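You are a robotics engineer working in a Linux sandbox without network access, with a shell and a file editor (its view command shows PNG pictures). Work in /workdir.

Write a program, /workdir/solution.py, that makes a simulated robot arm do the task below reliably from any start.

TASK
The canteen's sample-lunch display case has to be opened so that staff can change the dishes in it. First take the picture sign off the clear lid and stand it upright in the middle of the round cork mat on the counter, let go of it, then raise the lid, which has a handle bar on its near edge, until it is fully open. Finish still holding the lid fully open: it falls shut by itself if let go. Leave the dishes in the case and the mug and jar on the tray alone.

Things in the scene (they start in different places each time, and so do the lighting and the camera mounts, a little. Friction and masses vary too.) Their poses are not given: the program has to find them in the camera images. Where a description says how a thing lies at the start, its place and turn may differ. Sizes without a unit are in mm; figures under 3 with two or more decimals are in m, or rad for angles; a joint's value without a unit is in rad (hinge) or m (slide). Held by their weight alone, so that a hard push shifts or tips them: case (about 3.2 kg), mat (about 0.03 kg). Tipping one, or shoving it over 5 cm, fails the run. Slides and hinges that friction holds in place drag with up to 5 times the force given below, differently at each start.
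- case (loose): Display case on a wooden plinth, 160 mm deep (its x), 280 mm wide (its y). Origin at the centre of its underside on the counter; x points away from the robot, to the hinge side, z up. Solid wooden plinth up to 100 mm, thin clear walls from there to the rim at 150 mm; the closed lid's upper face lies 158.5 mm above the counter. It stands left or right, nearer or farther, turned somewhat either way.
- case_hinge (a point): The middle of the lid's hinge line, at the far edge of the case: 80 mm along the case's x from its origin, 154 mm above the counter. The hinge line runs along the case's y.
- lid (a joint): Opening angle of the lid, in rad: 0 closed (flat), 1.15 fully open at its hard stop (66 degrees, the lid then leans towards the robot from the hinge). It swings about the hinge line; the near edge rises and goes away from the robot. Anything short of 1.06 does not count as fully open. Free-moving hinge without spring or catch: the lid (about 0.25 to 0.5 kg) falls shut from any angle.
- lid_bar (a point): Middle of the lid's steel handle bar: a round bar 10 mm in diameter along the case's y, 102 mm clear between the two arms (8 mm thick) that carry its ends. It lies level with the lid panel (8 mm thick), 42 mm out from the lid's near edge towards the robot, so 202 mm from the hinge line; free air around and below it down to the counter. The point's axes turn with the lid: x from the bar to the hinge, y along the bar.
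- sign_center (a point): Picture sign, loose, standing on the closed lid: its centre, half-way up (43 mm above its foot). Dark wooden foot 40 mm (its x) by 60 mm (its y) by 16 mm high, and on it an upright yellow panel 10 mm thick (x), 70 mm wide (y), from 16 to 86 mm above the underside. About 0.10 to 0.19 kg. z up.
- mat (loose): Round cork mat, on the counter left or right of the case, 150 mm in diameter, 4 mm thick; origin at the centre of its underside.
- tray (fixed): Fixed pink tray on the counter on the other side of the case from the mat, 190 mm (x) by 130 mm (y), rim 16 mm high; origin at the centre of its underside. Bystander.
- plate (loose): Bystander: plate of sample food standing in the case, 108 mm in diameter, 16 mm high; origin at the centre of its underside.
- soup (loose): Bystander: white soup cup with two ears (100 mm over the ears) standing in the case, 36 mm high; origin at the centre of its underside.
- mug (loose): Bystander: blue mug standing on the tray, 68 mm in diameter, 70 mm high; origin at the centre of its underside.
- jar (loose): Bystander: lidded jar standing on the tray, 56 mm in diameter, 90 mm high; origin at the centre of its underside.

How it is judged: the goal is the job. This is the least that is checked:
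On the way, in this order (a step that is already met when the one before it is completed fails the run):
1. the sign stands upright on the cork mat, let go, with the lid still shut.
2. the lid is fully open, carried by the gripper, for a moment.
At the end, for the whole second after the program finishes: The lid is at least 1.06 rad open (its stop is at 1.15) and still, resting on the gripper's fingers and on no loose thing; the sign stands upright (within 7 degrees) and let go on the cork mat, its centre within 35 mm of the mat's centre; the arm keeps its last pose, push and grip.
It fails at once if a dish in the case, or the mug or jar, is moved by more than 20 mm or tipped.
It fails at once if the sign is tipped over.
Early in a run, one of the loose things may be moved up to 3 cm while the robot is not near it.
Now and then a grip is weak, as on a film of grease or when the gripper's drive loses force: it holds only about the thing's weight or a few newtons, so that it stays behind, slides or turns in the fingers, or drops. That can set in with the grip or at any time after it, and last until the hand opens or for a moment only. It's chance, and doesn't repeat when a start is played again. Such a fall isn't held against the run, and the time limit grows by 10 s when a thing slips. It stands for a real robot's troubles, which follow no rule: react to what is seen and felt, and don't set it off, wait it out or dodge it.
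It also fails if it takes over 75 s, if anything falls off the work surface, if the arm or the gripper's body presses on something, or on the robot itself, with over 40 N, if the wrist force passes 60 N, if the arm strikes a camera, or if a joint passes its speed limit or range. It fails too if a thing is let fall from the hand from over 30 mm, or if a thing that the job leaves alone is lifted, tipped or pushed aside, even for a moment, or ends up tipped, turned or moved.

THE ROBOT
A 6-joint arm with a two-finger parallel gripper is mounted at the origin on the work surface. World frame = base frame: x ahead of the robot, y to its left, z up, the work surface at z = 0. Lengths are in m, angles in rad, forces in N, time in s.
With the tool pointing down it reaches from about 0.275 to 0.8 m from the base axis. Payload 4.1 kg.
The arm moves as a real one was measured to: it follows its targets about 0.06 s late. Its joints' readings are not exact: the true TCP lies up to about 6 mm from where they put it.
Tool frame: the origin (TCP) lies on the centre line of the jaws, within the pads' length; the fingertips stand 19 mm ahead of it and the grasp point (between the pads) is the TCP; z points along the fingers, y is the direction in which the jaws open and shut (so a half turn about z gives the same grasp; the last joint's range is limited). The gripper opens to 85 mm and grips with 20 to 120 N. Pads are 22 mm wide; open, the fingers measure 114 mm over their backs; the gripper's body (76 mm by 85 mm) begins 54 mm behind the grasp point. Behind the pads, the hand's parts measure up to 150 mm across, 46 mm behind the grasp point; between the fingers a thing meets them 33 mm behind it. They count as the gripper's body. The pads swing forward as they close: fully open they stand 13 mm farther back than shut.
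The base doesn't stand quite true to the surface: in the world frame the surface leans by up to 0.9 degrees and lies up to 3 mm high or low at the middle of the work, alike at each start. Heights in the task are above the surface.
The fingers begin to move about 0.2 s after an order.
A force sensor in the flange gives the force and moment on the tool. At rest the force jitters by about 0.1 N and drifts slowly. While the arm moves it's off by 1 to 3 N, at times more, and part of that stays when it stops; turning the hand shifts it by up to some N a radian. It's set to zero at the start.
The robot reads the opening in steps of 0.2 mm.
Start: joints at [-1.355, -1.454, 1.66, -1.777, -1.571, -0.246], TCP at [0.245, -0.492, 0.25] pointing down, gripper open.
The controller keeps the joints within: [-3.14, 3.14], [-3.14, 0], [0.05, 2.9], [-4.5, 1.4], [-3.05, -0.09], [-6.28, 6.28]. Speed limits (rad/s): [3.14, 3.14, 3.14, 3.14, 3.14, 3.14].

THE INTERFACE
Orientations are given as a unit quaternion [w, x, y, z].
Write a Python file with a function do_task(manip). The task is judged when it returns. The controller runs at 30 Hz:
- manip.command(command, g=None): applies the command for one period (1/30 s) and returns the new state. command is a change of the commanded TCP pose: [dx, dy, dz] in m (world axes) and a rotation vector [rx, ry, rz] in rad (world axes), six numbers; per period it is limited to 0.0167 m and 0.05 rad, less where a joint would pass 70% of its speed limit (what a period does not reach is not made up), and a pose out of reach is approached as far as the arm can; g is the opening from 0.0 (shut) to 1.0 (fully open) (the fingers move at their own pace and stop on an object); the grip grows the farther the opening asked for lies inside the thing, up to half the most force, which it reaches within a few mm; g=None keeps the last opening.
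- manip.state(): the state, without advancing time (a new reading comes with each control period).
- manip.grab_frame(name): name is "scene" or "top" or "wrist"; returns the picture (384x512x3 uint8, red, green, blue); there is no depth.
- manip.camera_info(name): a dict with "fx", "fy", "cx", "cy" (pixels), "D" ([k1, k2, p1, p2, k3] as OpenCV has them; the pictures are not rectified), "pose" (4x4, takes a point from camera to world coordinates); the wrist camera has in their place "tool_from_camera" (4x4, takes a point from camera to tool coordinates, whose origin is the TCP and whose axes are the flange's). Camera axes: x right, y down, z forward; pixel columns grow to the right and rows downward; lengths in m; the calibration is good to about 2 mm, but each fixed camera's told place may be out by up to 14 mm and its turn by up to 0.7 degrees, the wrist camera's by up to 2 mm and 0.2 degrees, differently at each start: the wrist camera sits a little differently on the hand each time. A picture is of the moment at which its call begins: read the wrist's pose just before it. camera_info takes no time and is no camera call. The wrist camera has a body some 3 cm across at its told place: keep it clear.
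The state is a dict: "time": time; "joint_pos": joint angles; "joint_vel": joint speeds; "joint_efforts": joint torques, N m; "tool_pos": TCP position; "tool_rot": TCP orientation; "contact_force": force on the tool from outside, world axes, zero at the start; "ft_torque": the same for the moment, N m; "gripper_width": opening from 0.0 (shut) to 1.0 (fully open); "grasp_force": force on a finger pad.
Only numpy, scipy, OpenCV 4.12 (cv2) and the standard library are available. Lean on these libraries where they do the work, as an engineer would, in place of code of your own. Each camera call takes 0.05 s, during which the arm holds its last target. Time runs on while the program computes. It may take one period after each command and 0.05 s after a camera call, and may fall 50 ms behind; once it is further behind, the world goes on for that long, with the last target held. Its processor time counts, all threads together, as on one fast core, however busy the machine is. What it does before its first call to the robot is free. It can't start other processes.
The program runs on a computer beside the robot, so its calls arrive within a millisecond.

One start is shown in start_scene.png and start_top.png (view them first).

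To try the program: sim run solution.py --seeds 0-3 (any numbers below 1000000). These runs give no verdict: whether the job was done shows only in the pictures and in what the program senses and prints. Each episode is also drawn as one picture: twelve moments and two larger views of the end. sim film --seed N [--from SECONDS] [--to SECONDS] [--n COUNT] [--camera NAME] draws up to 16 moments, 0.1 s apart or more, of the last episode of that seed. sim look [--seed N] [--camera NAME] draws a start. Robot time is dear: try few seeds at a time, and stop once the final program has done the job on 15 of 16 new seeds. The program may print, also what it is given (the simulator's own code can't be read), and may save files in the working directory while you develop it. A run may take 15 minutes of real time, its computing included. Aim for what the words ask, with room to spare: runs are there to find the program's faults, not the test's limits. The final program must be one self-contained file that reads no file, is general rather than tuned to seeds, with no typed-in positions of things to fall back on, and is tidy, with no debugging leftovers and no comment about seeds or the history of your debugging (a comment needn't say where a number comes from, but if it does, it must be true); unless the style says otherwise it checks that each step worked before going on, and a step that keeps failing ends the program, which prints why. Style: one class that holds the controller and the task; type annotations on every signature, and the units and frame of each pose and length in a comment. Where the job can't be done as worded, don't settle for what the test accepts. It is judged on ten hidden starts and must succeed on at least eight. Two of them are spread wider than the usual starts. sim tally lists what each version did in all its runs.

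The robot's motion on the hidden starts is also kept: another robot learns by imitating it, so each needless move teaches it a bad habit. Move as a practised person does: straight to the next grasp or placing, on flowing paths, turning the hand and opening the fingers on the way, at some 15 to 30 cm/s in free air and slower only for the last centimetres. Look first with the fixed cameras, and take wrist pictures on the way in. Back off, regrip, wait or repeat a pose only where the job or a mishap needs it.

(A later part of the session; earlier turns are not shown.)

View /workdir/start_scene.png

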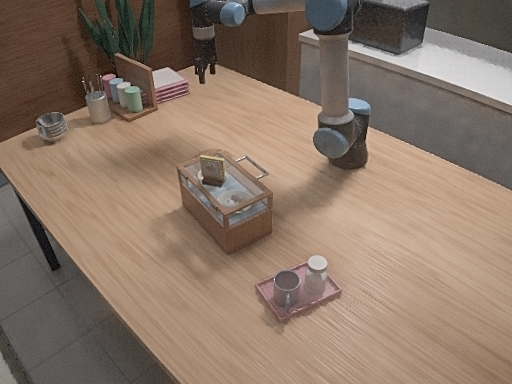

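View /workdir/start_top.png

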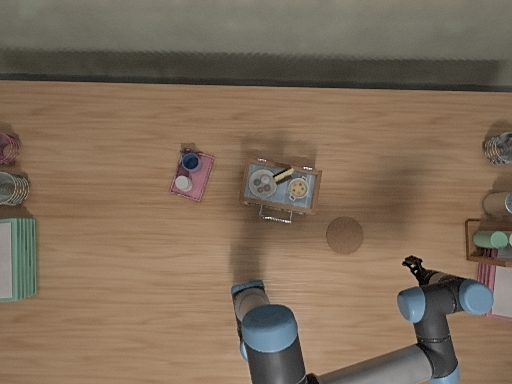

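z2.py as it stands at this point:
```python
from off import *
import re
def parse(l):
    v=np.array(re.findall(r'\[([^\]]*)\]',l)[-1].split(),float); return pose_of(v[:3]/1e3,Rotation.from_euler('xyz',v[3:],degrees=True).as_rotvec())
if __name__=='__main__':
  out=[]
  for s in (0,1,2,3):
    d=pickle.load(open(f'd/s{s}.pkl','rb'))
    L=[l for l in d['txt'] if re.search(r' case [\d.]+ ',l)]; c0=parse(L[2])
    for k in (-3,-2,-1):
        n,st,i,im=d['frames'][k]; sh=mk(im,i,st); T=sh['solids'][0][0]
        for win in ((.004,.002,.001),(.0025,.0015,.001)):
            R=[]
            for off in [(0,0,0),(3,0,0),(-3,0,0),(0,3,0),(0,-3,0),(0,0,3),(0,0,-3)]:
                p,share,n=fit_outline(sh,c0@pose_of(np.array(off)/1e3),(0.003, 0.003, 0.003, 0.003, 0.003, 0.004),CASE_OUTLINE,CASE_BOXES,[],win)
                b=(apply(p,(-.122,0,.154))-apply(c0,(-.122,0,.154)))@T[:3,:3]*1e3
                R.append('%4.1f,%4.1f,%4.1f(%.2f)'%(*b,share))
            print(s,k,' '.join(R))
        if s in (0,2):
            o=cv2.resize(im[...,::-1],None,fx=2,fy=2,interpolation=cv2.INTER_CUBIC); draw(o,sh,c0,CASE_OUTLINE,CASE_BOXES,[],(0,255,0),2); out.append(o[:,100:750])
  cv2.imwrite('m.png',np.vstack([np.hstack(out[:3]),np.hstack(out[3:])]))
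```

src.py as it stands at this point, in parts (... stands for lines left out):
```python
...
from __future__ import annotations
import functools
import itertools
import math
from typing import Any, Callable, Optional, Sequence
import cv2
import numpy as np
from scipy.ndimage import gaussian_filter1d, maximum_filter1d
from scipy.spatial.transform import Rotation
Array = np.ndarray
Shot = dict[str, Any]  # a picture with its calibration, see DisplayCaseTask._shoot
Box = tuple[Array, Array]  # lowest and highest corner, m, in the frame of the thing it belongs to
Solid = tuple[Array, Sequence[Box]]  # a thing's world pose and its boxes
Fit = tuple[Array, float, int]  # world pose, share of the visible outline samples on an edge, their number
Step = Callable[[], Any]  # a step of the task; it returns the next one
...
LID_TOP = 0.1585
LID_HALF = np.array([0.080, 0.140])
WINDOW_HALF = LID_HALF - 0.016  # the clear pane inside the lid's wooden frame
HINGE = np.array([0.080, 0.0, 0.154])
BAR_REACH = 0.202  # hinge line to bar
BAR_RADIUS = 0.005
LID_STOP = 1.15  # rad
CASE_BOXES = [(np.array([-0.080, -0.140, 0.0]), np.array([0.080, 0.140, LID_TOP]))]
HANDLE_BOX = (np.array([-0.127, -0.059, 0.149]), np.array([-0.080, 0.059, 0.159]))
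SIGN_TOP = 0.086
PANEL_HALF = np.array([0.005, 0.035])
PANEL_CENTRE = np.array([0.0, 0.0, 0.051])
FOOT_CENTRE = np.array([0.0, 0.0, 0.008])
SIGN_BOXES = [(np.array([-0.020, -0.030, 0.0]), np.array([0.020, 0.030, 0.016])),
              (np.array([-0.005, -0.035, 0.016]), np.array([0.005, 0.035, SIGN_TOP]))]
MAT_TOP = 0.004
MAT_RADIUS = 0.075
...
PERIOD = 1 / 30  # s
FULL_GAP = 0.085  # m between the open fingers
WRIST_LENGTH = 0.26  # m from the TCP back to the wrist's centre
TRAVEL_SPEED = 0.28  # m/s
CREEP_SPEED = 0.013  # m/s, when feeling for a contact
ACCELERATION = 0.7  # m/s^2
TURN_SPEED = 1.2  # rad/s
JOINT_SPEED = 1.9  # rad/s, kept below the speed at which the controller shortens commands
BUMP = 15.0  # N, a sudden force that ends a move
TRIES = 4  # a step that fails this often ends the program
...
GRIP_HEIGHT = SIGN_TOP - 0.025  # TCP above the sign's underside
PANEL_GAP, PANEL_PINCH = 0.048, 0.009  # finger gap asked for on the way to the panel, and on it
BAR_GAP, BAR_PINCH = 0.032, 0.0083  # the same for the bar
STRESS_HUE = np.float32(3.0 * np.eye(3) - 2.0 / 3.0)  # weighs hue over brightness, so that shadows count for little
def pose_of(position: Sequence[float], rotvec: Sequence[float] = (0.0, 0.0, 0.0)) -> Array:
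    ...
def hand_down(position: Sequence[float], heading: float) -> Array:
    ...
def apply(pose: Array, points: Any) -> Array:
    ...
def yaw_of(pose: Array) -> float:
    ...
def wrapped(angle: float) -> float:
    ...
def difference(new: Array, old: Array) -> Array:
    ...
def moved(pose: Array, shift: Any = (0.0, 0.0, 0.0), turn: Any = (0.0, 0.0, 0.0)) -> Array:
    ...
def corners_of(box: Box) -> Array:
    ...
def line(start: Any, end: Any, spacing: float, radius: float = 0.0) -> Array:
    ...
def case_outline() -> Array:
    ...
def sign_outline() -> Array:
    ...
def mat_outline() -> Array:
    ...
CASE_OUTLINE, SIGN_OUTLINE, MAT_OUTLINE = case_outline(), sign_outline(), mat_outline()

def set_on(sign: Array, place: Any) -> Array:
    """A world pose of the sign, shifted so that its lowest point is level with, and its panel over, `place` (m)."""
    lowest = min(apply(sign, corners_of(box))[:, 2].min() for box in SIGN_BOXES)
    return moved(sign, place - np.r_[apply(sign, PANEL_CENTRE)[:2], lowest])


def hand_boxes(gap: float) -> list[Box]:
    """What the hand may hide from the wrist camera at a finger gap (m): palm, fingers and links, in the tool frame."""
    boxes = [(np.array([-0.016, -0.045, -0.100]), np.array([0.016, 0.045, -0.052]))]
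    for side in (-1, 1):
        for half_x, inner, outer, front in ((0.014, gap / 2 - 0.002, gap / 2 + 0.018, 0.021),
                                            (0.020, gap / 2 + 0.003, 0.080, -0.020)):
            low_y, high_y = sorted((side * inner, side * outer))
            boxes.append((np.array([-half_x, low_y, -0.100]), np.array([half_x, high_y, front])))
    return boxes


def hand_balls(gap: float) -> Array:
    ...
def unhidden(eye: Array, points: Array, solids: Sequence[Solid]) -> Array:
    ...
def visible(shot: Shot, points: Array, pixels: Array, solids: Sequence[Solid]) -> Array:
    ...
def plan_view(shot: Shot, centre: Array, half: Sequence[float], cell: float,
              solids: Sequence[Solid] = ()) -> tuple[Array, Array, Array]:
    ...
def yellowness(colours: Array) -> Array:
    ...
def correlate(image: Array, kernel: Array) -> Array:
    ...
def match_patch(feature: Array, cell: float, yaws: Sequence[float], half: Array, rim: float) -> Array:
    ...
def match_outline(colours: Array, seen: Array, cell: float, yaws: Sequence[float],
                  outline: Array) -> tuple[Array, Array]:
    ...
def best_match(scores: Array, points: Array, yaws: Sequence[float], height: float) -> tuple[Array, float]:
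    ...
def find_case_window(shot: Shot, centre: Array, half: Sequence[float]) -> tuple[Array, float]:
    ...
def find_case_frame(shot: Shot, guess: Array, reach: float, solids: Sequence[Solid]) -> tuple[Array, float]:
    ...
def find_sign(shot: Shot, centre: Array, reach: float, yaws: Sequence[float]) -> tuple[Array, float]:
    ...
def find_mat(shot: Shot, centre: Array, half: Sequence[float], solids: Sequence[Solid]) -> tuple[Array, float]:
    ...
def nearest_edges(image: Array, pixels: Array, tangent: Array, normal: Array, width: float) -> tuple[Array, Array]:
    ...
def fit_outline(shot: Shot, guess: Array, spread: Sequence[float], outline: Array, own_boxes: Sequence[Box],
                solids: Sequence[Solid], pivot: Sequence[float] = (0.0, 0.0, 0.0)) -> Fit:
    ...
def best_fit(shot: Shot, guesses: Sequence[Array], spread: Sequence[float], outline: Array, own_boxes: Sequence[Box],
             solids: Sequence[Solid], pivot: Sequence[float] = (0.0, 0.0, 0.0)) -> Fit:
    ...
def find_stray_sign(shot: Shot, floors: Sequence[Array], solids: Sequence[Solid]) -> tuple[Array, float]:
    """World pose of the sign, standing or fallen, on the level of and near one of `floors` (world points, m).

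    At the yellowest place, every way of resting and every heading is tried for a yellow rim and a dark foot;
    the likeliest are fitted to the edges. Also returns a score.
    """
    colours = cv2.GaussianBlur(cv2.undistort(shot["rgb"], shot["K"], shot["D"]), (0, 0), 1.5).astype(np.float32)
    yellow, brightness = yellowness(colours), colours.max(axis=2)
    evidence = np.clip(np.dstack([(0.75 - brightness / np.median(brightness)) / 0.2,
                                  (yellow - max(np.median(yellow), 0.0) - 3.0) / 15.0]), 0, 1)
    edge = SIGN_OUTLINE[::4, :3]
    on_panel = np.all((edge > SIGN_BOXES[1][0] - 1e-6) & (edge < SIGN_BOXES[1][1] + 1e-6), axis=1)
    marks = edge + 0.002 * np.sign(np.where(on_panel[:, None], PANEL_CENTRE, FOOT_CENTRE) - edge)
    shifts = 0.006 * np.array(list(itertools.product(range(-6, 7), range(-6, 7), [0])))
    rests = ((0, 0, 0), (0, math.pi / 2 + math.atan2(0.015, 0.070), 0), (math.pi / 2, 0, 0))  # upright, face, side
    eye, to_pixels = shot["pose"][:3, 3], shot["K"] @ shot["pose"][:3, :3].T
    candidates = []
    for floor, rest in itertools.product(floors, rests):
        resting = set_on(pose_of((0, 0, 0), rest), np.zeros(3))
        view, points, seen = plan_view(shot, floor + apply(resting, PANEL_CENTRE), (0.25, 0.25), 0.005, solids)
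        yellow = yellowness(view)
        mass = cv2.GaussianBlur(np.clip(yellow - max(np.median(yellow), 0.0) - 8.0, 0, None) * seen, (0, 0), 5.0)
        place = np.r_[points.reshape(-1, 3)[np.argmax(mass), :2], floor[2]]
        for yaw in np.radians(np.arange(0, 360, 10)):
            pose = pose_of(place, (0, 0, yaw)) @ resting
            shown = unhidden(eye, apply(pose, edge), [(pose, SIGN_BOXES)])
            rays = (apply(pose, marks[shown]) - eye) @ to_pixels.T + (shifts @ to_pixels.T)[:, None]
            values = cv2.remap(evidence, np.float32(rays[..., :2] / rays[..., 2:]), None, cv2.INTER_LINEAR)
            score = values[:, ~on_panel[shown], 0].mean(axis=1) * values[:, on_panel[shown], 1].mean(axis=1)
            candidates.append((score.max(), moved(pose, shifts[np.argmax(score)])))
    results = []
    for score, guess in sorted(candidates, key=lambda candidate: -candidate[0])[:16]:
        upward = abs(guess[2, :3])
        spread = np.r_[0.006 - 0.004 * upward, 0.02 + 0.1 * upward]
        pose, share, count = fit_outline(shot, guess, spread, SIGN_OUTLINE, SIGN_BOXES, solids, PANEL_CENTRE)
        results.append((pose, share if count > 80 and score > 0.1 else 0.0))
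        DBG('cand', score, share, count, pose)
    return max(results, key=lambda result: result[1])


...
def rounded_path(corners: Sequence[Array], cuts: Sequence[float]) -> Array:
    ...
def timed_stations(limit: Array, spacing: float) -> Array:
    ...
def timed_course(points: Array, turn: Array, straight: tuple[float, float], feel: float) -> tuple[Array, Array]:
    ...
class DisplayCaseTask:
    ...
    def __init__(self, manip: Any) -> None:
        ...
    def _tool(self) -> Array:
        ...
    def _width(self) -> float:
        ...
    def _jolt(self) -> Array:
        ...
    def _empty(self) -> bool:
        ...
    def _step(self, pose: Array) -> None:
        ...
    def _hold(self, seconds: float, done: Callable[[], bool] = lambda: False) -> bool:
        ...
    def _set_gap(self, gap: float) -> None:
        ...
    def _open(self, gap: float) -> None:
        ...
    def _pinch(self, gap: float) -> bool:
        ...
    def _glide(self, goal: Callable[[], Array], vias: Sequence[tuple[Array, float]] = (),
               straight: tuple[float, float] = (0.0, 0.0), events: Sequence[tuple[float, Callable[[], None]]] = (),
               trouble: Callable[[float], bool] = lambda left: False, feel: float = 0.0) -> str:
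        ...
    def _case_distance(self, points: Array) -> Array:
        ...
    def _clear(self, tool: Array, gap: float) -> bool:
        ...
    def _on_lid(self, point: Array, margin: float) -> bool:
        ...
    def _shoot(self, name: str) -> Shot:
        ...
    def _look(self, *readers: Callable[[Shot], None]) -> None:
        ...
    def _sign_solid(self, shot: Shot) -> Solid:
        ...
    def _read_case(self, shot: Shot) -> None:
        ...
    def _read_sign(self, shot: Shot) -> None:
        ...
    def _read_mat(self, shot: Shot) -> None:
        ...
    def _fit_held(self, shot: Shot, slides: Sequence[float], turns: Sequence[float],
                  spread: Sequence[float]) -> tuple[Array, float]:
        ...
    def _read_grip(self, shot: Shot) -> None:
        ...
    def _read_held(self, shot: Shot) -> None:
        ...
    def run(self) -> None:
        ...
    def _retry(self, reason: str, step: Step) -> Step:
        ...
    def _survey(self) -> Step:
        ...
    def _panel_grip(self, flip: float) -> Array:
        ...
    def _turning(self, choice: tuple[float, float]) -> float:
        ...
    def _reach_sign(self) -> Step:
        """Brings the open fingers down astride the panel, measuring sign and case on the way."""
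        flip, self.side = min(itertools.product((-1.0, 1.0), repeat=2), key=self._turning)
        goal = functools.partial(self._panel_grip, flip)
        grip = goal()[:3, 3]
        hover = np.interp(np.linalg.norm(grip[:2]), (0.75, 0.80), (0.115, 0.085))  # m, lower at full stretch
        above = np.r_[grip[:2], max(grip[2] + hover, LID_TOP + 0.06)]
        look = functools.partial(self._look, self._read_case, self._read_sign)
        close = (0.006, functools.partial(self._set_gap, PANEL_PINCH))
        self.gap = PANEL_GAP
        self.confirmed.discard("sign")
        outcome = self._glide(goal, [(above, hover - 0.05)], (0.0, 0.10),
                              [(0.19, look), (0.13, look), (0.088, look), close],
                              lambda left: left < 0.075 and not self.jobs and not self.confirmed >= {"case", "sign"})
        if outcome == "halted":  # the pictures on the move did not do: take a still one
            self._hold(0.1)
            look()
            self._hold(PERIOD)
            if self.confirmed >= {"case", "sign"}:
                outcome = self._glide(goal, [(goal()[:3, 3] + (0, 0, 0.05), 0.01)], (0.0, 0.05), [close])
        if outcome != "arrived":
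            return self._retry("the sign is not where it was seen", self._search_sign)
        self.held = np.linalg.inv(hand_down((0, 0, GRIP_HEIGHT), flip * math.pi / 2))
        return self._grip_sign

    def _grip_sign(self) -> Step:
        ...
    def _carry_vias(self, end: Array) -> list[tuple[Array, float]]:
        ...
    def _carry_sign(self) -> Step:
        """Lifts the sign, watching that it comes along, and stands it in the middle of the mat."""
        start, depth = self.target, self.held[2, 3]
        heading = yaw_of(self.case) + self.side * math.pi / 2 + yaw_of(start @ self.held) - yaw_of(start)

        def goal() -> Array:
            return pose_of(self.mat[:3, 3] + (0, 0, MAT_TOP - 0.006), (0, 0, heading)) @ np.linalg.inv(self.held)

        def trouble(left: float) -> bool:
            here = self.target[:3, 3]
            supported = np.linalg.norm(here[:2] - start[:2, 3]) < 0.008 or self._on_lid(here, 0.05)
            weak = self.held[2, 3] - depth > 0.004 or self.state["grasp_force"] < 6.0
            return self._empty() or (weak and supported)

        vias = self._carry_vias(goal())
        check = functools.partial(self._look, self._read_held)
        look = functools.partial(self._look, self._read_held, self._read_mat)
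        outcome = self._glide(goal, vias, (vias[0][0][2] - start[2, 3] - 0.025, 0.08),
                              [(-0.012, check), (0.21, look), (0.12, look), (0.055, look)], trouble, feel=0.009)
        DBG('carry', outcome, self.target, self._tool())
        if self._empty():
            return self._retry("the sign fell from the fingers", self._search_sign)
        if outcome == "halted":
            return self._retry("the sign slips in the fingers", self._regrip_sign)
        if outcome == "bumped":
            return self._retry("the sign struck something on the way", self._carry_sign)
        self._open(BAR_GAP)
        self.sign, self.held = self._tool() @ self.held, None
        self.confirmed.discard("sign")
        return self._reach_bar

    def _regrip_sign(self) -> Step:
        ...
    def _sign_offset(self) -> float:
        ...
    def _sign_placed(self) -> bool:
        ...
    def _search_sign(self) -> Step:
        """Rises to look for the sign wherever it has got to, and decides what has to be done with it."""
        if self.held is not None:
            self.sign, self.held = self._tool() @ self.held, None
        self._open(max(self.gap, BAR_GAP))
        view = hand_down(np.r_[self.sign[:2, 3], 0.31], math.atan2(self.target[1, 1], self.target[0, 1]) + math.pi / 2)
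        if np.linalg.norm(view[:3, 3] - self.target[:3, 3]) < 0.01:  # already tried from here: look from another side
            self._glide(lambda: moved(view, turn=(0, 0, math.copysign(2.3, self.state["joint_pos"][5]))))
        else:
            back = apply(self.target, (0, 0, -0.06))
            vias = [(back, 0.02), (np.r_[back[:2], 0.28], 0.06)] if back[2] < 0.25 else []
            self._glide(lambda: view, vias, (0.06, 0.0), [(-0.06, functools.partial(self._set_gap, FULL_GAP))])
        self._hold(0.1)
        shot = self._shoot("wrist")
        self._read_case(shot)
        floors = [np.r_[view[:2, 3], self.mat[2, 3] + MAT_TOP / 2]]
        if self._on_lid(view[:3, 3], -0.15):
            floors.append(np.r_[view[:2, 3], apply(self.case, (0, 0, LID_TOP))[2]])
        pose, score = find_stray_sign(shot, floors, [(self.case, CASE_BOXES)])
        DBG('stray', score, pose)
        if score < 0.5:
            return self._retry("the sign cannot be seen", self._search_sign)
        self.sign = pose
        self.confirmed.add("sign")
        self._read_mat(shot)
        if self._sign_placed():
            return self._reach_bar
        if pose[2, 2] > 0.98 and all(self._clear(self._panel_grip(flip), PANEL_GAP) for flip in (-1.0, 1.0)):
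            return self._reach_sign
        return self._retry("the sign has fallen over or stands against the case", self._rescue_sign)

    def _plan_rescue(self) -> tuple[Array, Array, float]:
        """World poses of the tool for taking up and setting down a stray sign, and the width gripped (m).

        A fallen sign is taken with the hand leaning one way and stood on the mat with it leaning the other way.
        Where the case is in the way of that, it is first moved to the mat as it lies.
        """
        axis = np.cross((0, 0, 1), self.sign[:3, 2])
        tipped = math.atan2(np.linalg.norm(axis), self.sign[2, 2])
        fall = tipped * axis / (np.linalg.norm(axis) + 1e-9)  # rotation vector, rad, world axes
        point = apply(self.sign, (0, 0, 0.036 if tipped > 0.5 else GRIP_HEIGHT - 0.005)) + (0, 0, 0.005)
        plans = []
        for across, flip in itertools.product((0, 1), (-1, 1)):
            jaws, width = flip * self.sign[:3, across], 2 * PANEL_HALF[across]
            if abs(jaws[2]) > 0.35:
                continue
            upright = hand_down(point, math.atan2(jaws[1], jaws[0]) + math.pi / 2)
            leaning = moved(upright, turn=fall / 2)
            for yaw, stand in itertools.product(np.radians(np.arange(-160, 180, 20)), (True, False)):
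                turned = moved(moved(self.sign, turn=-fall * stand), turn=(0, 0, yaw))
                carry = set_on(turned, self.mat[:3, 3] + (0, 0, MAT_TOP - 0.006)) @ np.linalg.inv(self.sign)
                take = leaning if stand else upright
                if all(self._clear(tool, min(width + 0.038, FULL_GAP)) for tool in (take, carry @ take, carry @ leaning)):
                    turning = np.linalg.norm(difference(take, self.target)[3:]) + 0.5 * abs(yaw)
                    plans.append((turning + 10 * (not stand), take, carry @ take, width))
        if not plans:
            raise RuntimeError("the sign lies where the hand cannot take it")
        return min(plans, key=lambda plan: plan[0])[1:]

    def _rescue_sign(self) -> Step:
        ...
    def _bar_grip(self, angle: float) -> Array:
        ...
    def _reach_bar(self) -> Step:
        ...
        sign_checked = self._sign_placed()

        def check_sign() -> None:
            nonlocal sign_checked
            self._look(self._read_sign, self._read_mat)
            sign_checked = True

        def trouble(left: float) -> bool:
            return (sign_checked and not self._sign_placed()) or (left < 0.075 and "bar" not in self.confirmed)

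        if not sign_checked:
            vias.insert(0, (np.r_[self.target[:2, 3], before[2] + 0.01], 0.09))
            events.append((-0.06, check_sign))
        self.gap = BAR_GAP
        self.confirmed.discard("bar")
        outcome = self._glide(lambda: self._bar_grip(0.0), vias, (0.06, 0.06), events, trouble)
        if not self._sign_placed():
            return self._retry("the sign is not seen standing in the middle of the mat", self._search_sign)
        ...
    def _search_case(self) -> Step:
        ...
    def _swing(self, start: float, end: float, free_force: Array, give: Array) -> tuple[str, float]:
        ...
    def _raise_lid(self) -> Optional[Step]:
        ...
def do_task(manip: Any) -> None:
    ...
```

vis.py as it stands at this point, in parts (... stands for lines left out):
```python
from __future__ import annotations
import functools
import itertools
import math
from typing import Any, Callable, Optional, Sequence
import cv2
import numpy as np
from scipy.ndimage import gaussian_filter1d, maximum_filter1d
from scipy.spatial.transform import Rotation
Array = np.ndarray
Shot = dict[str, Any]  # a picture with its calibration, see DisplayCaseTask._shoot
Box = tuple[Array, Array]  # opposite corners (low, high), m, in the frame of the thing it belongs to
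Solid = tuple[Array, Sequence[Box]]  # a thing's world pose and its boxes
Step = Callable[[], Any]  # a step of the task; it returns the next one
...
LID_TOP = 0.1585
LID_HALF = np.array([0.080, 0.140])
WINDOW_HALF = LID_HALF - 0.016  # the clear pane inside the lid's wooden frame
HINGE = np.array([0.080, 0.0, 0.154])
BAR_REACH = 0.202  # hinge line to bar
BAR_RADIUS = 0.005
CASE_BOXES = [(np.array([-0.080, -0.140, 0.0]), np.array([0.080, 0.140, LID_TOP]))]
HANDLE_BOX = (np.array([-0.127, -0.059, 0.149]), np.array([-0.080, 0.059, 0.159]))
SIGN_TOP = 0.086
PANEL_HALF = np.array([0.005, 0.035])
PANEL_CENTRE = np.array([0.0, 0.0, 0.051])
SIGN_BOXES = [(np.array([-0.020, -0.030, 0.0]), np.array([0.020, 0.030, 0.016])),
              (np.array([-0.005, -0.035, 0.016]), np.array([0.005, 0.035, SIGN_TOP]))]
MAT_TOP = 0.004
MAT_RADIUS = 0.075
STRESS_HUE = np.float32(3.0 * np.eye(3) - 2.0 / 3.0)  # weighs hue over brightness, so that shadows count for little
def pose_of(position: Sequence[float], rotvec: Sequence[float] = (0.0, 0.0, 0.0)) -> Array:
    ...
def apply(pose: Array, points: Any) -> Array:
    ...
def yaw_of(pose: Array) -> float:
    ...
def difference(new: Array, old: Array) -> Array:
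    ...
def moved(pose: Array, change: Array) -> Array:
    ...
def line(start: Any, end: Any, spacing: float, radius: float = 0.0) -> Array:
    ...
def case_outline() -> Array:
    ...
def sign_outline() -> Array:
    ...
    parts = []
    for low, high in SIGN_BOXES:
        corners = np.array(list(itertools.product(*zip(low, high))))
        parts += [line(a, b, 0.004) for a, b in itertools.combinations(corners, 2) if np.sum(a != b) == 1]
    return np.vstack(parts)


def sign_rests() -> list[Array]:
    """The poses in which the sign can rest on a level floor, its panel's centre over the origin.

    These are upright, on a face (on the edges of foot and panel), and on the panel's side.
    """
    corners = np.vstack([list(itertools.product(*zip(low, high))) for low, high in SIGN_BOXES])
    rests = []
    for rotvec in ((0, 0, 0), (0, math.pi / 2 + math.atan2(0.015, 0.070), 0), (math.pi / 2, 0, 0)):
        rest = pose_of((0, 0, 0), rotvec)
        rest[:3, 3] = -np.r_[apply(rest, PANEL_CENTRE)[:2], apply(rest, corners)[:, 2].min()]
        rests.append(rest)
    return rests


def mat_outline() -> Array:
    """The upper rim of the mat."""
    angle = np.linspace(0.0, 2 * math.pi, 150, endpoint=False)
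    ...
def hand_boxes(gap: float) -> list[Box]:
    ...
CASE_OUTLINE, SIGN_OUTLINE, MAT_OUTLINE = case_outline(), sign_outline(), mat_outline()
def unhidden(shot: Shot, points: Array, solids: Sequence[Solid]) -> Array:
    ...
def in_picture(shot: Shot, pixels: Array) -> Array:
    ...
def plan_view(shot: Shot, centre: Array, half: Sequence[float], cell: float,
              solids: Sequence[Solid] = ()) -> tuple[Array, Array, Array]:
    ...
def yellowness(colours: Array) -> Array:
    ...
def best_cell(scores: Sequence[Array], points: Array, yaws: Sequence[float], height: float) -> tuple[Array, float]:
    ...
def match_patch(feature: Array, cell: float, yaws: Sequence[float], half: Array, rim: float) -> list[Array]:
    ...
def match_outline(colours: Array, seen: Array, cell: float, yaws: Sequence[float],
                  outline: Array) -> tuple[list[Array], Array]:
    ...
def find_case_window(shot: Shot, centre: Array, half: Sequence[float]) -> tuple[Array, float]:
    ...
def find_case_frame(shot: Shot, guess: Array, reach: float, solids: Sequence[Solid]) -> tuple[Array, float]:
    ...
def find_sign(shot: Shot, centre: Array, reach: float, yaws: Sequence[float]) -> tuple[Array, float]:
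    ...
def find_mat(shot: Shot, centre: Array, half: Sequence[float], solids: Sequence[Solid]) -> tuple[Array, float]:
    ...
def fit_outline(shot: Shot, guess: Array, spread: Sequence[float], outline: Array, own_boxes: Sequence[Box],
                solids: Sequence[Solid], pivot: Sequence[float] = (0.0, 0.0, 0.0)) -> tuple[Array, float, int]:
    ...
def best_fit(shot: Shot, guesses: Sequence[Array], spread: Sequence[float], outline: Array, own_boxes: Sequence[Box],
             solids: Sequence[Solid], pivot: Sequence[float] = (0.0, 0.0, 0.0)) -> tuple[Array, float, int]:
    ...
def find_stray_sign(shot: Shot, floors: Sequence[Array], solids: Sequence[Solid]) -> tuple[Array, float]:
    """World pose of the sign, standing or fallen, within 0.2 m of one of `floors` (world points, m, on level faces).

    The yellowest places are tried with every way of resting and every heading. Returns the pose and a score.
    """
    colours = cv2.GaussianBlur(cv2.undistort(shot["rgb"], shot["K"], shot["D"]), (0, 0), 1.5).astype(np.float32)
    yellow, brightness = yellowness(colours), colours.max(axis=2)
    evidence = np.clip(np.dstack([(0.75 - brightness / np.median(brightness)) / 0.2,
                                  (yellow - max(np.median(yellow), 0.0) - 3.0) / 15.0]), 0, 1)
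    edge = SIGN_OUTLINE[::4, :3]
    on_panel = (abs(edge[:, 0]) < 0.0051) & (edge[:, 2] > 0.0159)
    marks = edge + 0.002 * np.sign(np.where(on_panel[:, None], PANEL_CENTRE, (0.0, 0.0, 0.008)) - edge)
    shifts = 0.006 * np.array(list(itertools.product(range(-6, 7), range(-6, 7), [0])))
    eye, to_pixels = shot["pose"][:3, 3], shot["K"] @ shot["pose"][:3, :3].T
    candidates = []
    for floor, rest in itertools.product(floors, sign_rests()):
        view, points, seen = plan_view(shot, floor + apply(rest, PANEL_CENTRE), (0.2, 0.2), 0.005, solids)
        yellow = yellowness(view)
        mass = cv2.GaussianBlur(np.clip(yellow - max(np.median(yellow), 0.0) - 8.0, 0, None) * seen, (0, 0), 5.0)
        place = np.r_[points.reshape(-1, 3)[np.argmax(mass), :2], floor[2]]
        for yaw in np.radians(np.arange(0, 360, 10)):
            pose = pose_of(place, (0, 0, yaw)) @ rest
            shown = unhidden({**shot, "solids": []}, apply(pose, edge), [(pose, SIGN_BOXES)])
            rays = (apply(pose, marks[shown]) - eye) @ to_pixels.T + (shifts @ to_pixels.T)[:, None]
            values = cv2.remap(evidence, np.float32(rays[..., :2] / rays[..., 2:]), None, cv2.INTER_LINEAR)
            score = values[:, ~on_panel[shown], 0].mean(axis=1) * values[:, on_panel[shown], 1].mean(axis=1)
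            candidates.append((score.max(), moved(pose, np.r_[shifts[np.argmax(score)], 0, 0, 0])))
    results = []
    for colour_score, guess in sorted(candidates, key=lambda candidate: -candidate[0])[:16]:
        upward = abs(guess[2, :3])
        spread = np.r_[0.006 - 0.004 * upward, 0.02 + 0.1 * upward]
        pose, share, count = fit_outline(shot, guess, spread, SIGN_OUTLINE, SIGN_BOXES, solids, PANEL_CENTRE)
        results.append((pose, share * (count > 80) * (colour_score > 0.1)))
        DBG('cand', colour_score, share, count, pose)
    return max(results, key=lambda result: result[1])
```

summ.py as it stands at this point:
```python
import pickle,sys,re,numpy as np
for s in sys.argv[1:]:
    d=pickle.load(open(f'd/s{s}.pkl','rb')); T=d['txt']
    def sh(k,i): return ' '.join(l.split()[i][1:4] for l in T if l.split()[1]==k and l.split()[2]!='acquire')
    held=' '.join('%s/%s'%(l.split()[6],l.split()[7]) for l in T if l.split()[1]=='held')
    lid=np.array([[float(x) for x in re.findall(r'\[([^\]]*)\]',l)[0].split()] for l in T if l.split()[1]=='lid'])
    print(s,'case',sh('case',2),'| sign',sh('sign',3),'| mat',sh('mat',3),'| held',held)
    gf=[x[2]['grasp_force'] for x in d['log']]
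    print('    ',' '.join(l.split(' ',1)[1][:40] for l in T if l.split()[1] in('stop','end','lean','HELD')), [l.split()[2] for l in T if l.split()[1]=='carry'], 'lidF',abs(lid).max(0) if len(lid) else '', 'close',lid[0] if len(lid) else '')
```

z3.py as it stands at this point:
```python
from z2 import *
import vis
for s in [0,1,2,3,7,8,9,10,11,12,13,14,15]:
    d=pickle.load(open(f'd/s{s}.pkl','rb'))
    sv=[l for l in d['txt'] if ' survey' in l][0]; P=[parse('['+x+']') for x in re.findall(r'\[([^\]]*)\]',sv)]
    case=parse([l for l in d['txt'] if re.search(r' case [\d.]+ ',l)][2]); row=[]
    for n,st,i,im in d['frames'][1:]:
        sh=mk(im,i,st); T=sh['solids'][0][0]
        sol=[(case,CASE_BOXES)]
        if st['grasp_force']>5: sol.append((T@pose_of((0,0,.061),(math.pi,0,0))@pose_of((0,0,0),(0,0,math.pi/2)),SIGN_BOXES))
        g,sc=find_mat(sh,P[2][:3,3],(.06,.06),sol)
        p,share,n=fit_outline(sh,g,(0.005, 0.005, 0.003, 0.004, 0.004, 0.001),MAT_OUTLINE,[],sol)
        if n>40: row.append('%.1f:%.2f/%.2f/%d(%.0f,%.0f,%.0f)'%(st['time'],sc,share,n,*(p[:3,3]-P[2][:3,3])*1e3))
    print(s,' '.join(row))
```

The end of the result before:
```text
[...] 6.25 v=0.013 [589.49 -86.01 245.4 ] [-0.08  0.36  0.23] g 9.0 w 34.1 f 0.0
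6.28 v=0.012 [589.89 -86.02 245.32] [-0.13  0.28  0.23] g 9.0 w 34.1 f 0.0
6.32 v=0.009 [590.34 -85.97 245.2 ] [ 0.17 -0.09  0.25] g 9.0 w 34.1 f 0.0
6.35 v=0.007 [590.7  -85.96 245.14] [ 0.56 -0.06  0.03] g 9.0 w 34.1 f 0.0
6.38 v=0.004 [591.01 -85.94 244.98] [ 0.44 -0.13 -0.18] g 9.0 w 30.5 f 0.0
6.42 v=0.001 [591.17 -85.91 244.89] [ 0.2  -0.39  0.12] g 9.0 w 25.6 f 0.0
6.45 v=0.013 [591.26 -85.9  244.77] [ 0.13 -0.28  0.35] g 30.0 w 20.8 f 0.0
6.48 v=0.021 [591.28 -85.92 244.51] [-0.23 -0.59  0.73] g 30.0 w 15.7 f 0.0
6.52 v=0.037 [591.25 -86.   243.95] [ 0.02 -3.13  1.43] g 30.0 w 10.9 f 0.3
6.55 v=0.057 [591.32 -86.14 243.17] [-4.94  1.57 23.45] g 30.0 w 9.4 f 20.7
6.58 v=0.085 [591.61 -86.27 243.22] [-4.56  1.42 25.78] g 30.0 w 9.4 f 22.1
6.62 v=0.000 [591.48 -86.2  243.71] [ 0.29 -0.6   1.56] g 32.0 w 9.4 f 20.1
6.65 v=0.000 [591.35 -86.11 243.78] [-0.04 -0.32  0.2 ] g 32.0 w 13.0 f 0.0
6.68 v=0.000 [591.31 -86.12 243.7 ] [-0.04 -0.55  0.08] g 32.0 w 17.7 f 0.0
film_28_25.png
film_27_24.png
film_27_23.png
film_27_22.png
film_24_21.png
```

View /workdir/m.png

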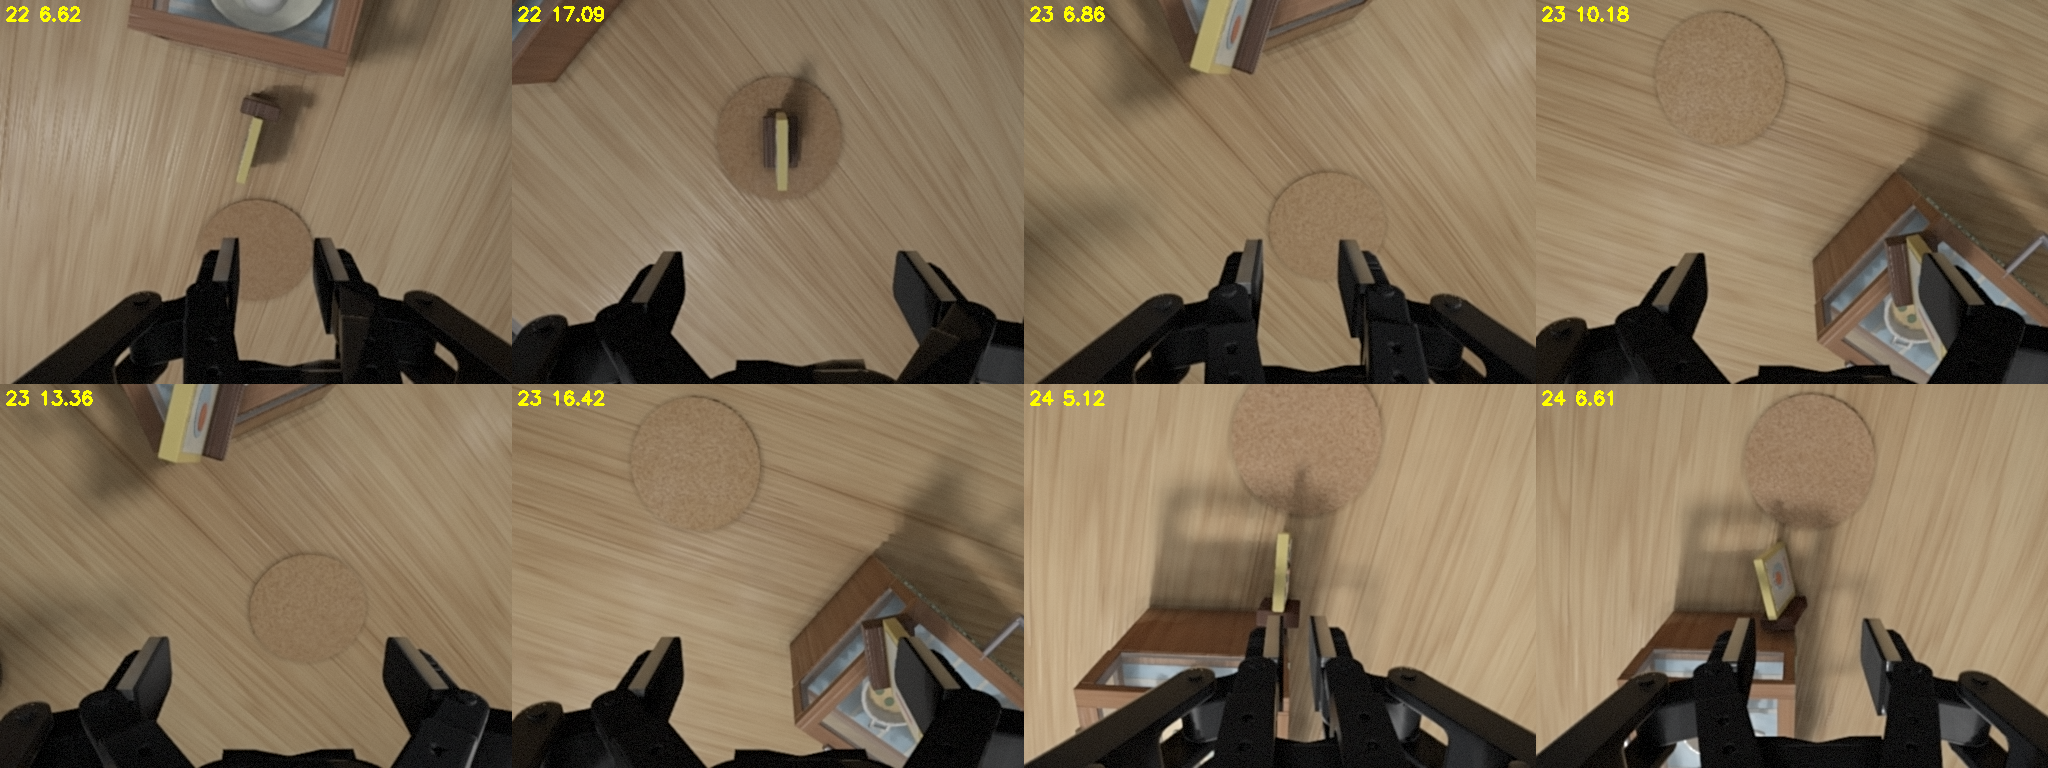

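```bash
cd /workdir; python3 - <<'E'
s=open('src.py').read()
def rep(a,b):
    global s
    assert s.count(a)==1,(s.count(a),a); s=s.replace(a,b)
rep('''    rests = ((0, 0, 0), (0, math.pi / 2 + math.atan2(0.015, 0.070), 0), (math.pi / 2, 0, 0))  # upright, face, side
''','')
rep("itertools.product(floors, rests):\n        resting = set_on(pose_of((0, 0, 0), rest), np.zeros(3))\n","itertools.product(floors, sign_rests()):\n")
rep("for floor, rest in itertools","for floor, resting in itertools")
rep('''def hand_boxes(''','''def sign_rests() -> list[Array]:
    """Poses in which the sign can rest on a floor through the origin.

    They are upright, on a face, and on its side with the panel plumb or leaning either way on the foot.
    """
    on_face = pose_of((0, 0, 0), (0, math.pi / 2 + math.atan2(0.015, 0.070), 0))
    on_side = [pose_of((0, 0, 0), (math.pi / 2, 0, 0)) @ pose_of((0, 0, 0), (0, 0, way * math.atan2(0.005, 0.015)))
               for way in (-1, 0, 1)]
    return [set_on(pose, np.zeros(3)) for pose in (np.eye(4), on_face, *on_side)]


def hand_boxes(''')
rep("[:16]:","[:24]:")
rep("""        results.append((pose, share if count > 80 and score > 0.1 else 0.0))""","""        results.append((pose, share * min(count / 110, 1.0) * min(score / 0.15, 1.0)))""")
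rep('''        start, depth = self.target, self.held[2, 3]
''','''        start, depth, firm = self.target, self.held[2, 3], self.state["grasp_force"]
''')
rep('''        def trouble(left: float) -> bool:
            here = self.target[:3, 3]
            supported = np.linalg.norm(here[:2] - start[:2, 3]) < 0.008 or self._on_lid(here, 0.05)
            weak = self.held[2, 3] - depth > 0.004 or self.state["grasp_force"] < 6.0
            return self._empty() or (weak and supported)
''','''        def supported(margin: float) -> bool:
            here = self.target[:3, 3]
            return np.linalg.norm(here[:2] - start[:2, 3]) < 0.015 - margin / 6 or self._on_lid(here, margin)

        def trouble(left: float) -> bool:
            weak = self.held[2, 3] - depth > 0.004 or self.state["grasp_force"] < 0.5 * firm
            return self._empty() or (weak and supported(0.055))
''')
rep('''            return np.linalg.norm(here[:2] - start[:2, 3]) < 0.015 - margin / 6 or self._on_lid(here, margin)''','''            return np.linalg.norm(here[:2] - start[:2, 3]) < drift or self._on_lid(here, margin)''')
rep("def supported(margin: float) -> bool:","def supported(drift: float, margin: float) -> bool:\n            \"\"\"Whether the sign is within `drift` (m) of where it stood, or `margin` (m) inside the lid's edges.\"\"\"")
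rep("weak and supported(0.055)","weak and supported(0.003, 0.055)")
rep('''        if outcome == "halted":
            return self._retry("the sign slips in the fingers", self._regrip_sign)
        if outcome == "bumped":
            return self._retry("the sign struck something on the way", self._carry_sign)
''','''        if outcome == "halted" and supported(0.02, 0.02):
            return self._retry("the sign slips in the fingers", self._regrip_sign)
        if outcome in ("halted", "bumped"):
            return self._retry("carrying the sign was interrupted", self._carry_sign)
''')
rep("np.r_[self.sign[:2, 3], 0.31]","np.r_[self.sign[:2, 3], 0.33]")
rep("< 0.01:  # already tried from here: look from another side","< 0.03:  # already tried from here: look from another side")
rep('''        if score < 0.5:
            return self._retry("the sign cannot be seen", self._search_sign)
''','''        if score < 0.65:
            if score > 0.25:  # a glimpse: look again from nearer to it
                self.sign[:2, 3] = 0.3 * view[:2, 3] + 0.7 * pose[:2, 3]
            return self._retry("the sign cannot be seen", self._search_sign)
''')
rep('''        point = apply(self.sign, (0, 0, 0.036 if tipped > 0.5 else GRIP_HEIGHT - 0.005)) + (0, 0, 0.005)
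''','''        # World points (m) to grip across the panel's thickness and across its width, clear of foot, palm and floor.
        points = [apply(self.sign, (0, 0, along)) + (0, 0, up)
                  for along, up in (((0.058, 0.017), (0.036, 0.005)) if tipped > 0.5 else 2 * ((GRIP_HEIGHT, 0.0),))]
''')
rep("hand_down(point, math.atan2(jaws","hand_down(points[across], math.atan2(jaws")
rep("abs(jaws[2]) > 0.35","abs(jaws[2]) > 0.45")
open('src.py','w').write(s)
E
cat > z5.py <<'E'
from z2 import *
import src
LOG=[]
src.DBG=lambda *a: LOG.append(a)
class Fake:
    def state(s): return s.st
for s,ks in ((15,(6,)),(22,(6,7)),(23,(6,7,8,9)),(24,(7,))):
  d=pickle.load(open(f'd/s{s}.pkl','rb'))
  case=parse([l for l in d['txt'] if re.search(r' case [\d.]+ ',l)][2]); mat=parse([l for l in d['txt'] if ' survey' in l][0])
  for k in ks:
    n,st,i,im=d['frames'][k]; sh=mk(im,i,st); t0=time.process_time()
    p,sc=find_stray_sign(sh,[np.r_[st['tool_pos'][:2],.002],np.r_[st['tool_pos'][:2],.159]],[(case,CASE_BOXES)])
    m=Fake(); m.st=st; t=DisplayCaseTask(m); t.case=case; t.mat=mat; t.sign=p
    try: pl=t._plan_rescue(); pl=(desc(pl[0]),desc(pl[1]),pl[2])
    except RuntimeError as e: pl=e
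    print(s,k,'%.2f'%sc,desc(p),'%.2fs'%(time.process_time()-t0),pl)
E
python3 z5.py; python3 - <<'E'
import pickle,numpy as np
np.set_printoptions(precision=2,suppress=True)
d=pickle.load(open('/workdir/d/s22.pkl','rb'))
for c,g,s in d['log']:
    if abs(s['joint_vel']).max()>1.85: print('%.2f'%s['time'],s['joint_vel'],s['joint_pos'],c*30)
E
```

```text
15 6 0.87 [568.8 240.    1.2  -0.   -0.8  46. ] 0.28s (array([ 568.2,  239.4,   62.2, -179.6,   -0. ,  -44. ]), array([467. , 312. ,  59. , 179.6,   0. , -44. ]), np.float64(0.01))
22 6 0.66 [ 557.   172.7   36.7   89.9   -0.2 -179.6] 0.27s (array([556.5, 230.7,  53.8, 180. , -44.9, -89.6]), array([ 483.2,  352.9,   56. , -180. ,   44.9, -129.6]), np.float64(0.01))
22 7 0.96 [507.4 364.8   1.7  -0.1   0.3 142.7] 0.30s (array([ 507.1,  364.9,   62.7, -179.9,    0. , -127.3]), array([ 494. ,  366. ,   59. ,  179.9,   -0. , -127.3]), np.float64(0.01))
23 6 0.58 [482.9 -37.7   2.   -0.1   0.1 138.6] 0.22s the sign lies where the hand cannot take it
23 7 0.51 [ 503.3   -5.7   24.9  179.2   77.9 -108.2] 0.23s the sign lies where the hand cannot take it
23 8 0.53 [479.5 -35.5   2.    0.   -0.  -39.3] 0.22s the sign lies where the hand cannot take it
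23 9 0.43 [ 451.6 -103.7  193.7   89.7    0.5  119. ] 0.24s (array([ 502.3,  -75.6,  211. , -180. ,  -44.8, -151. ]), array([ 401.1, -284.3,   56.1,  180. ,   44.8, -151. ]), np.float64(0.01))
24 7 0.81 [ 581.  -213.5   35.6   89.6   17.2   23.8] 0.25s (array([ 604.6, -266.5,   53. ,  180. ,    0. ,  -66.2]), array([ 582.1, -357.7,   50.2, -180. ,    0. , -106.2]), np.float64(0.01))
15.76 [ 0.21 -0.9  -0.55  1.95 -0.49 -0.07] [ 0.15 -1.35  2.32 -3.11 -1.09  2.53] [ 0.    0.    0.27 -0.62  0.48  0.  ]
15.79 [ 0.26 -0.88 -0.66  2.12 -0.58 -0.07] [ 0.16 -1.38  2.3  -3.04 -1.11  2.53] [ 0.    0.    0.27 -0.72  0.57  0.  ]
15.82 [ 0.28 -0.79 -0.76  2.18 -0.63 -0.06] [ 0.17 -1.41  2.27 -2.97 -1.13  2.52] [ 0.    0.    0.26 -0.78  0.61  0.  ]
15.86 [ 0.3  -0.68 -0.83  2.19 -0.67 -0.04] [ 0.17 -1.43  2.25 -2.9  -1.15  2.52] [ 0.    0.    0.25 -0.79  0.62  0.  ]
15.89 [ 0.32 -0.58 -0.9   2.19 -0.71 -0.03] [ 0.19 -1.45  2.22 -2.83 -1.18  2.52] [ 0.    0.    0.23 -0.78  0.61  0.  ]
15.93 [ 0.32 -0.46 -0.94  2.13 -0.7  -0.01] [ 0.2  -1.47  2.19 -2.75 -1.2   2.52] [ 0.    0.    0.22 -0.76  0.59  0.  ]
15.96 [ 0.31 -0.35 -0.95  2.02 -0.69  0.01] [ 0.21 -1.49  2.16 -2.68 -1.22  2.52] [ 0.    0.    0.2  -0.74  0.58  0.  ]
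15.99 [ 0.3  -0.26 -0.95  1.92 -0.67  0.03] [ 0.22 -1.5   2.12 -2.62 -1.25  2.52] [ 0.    0.    0.2  -0.72  0.57  0.  ]
```

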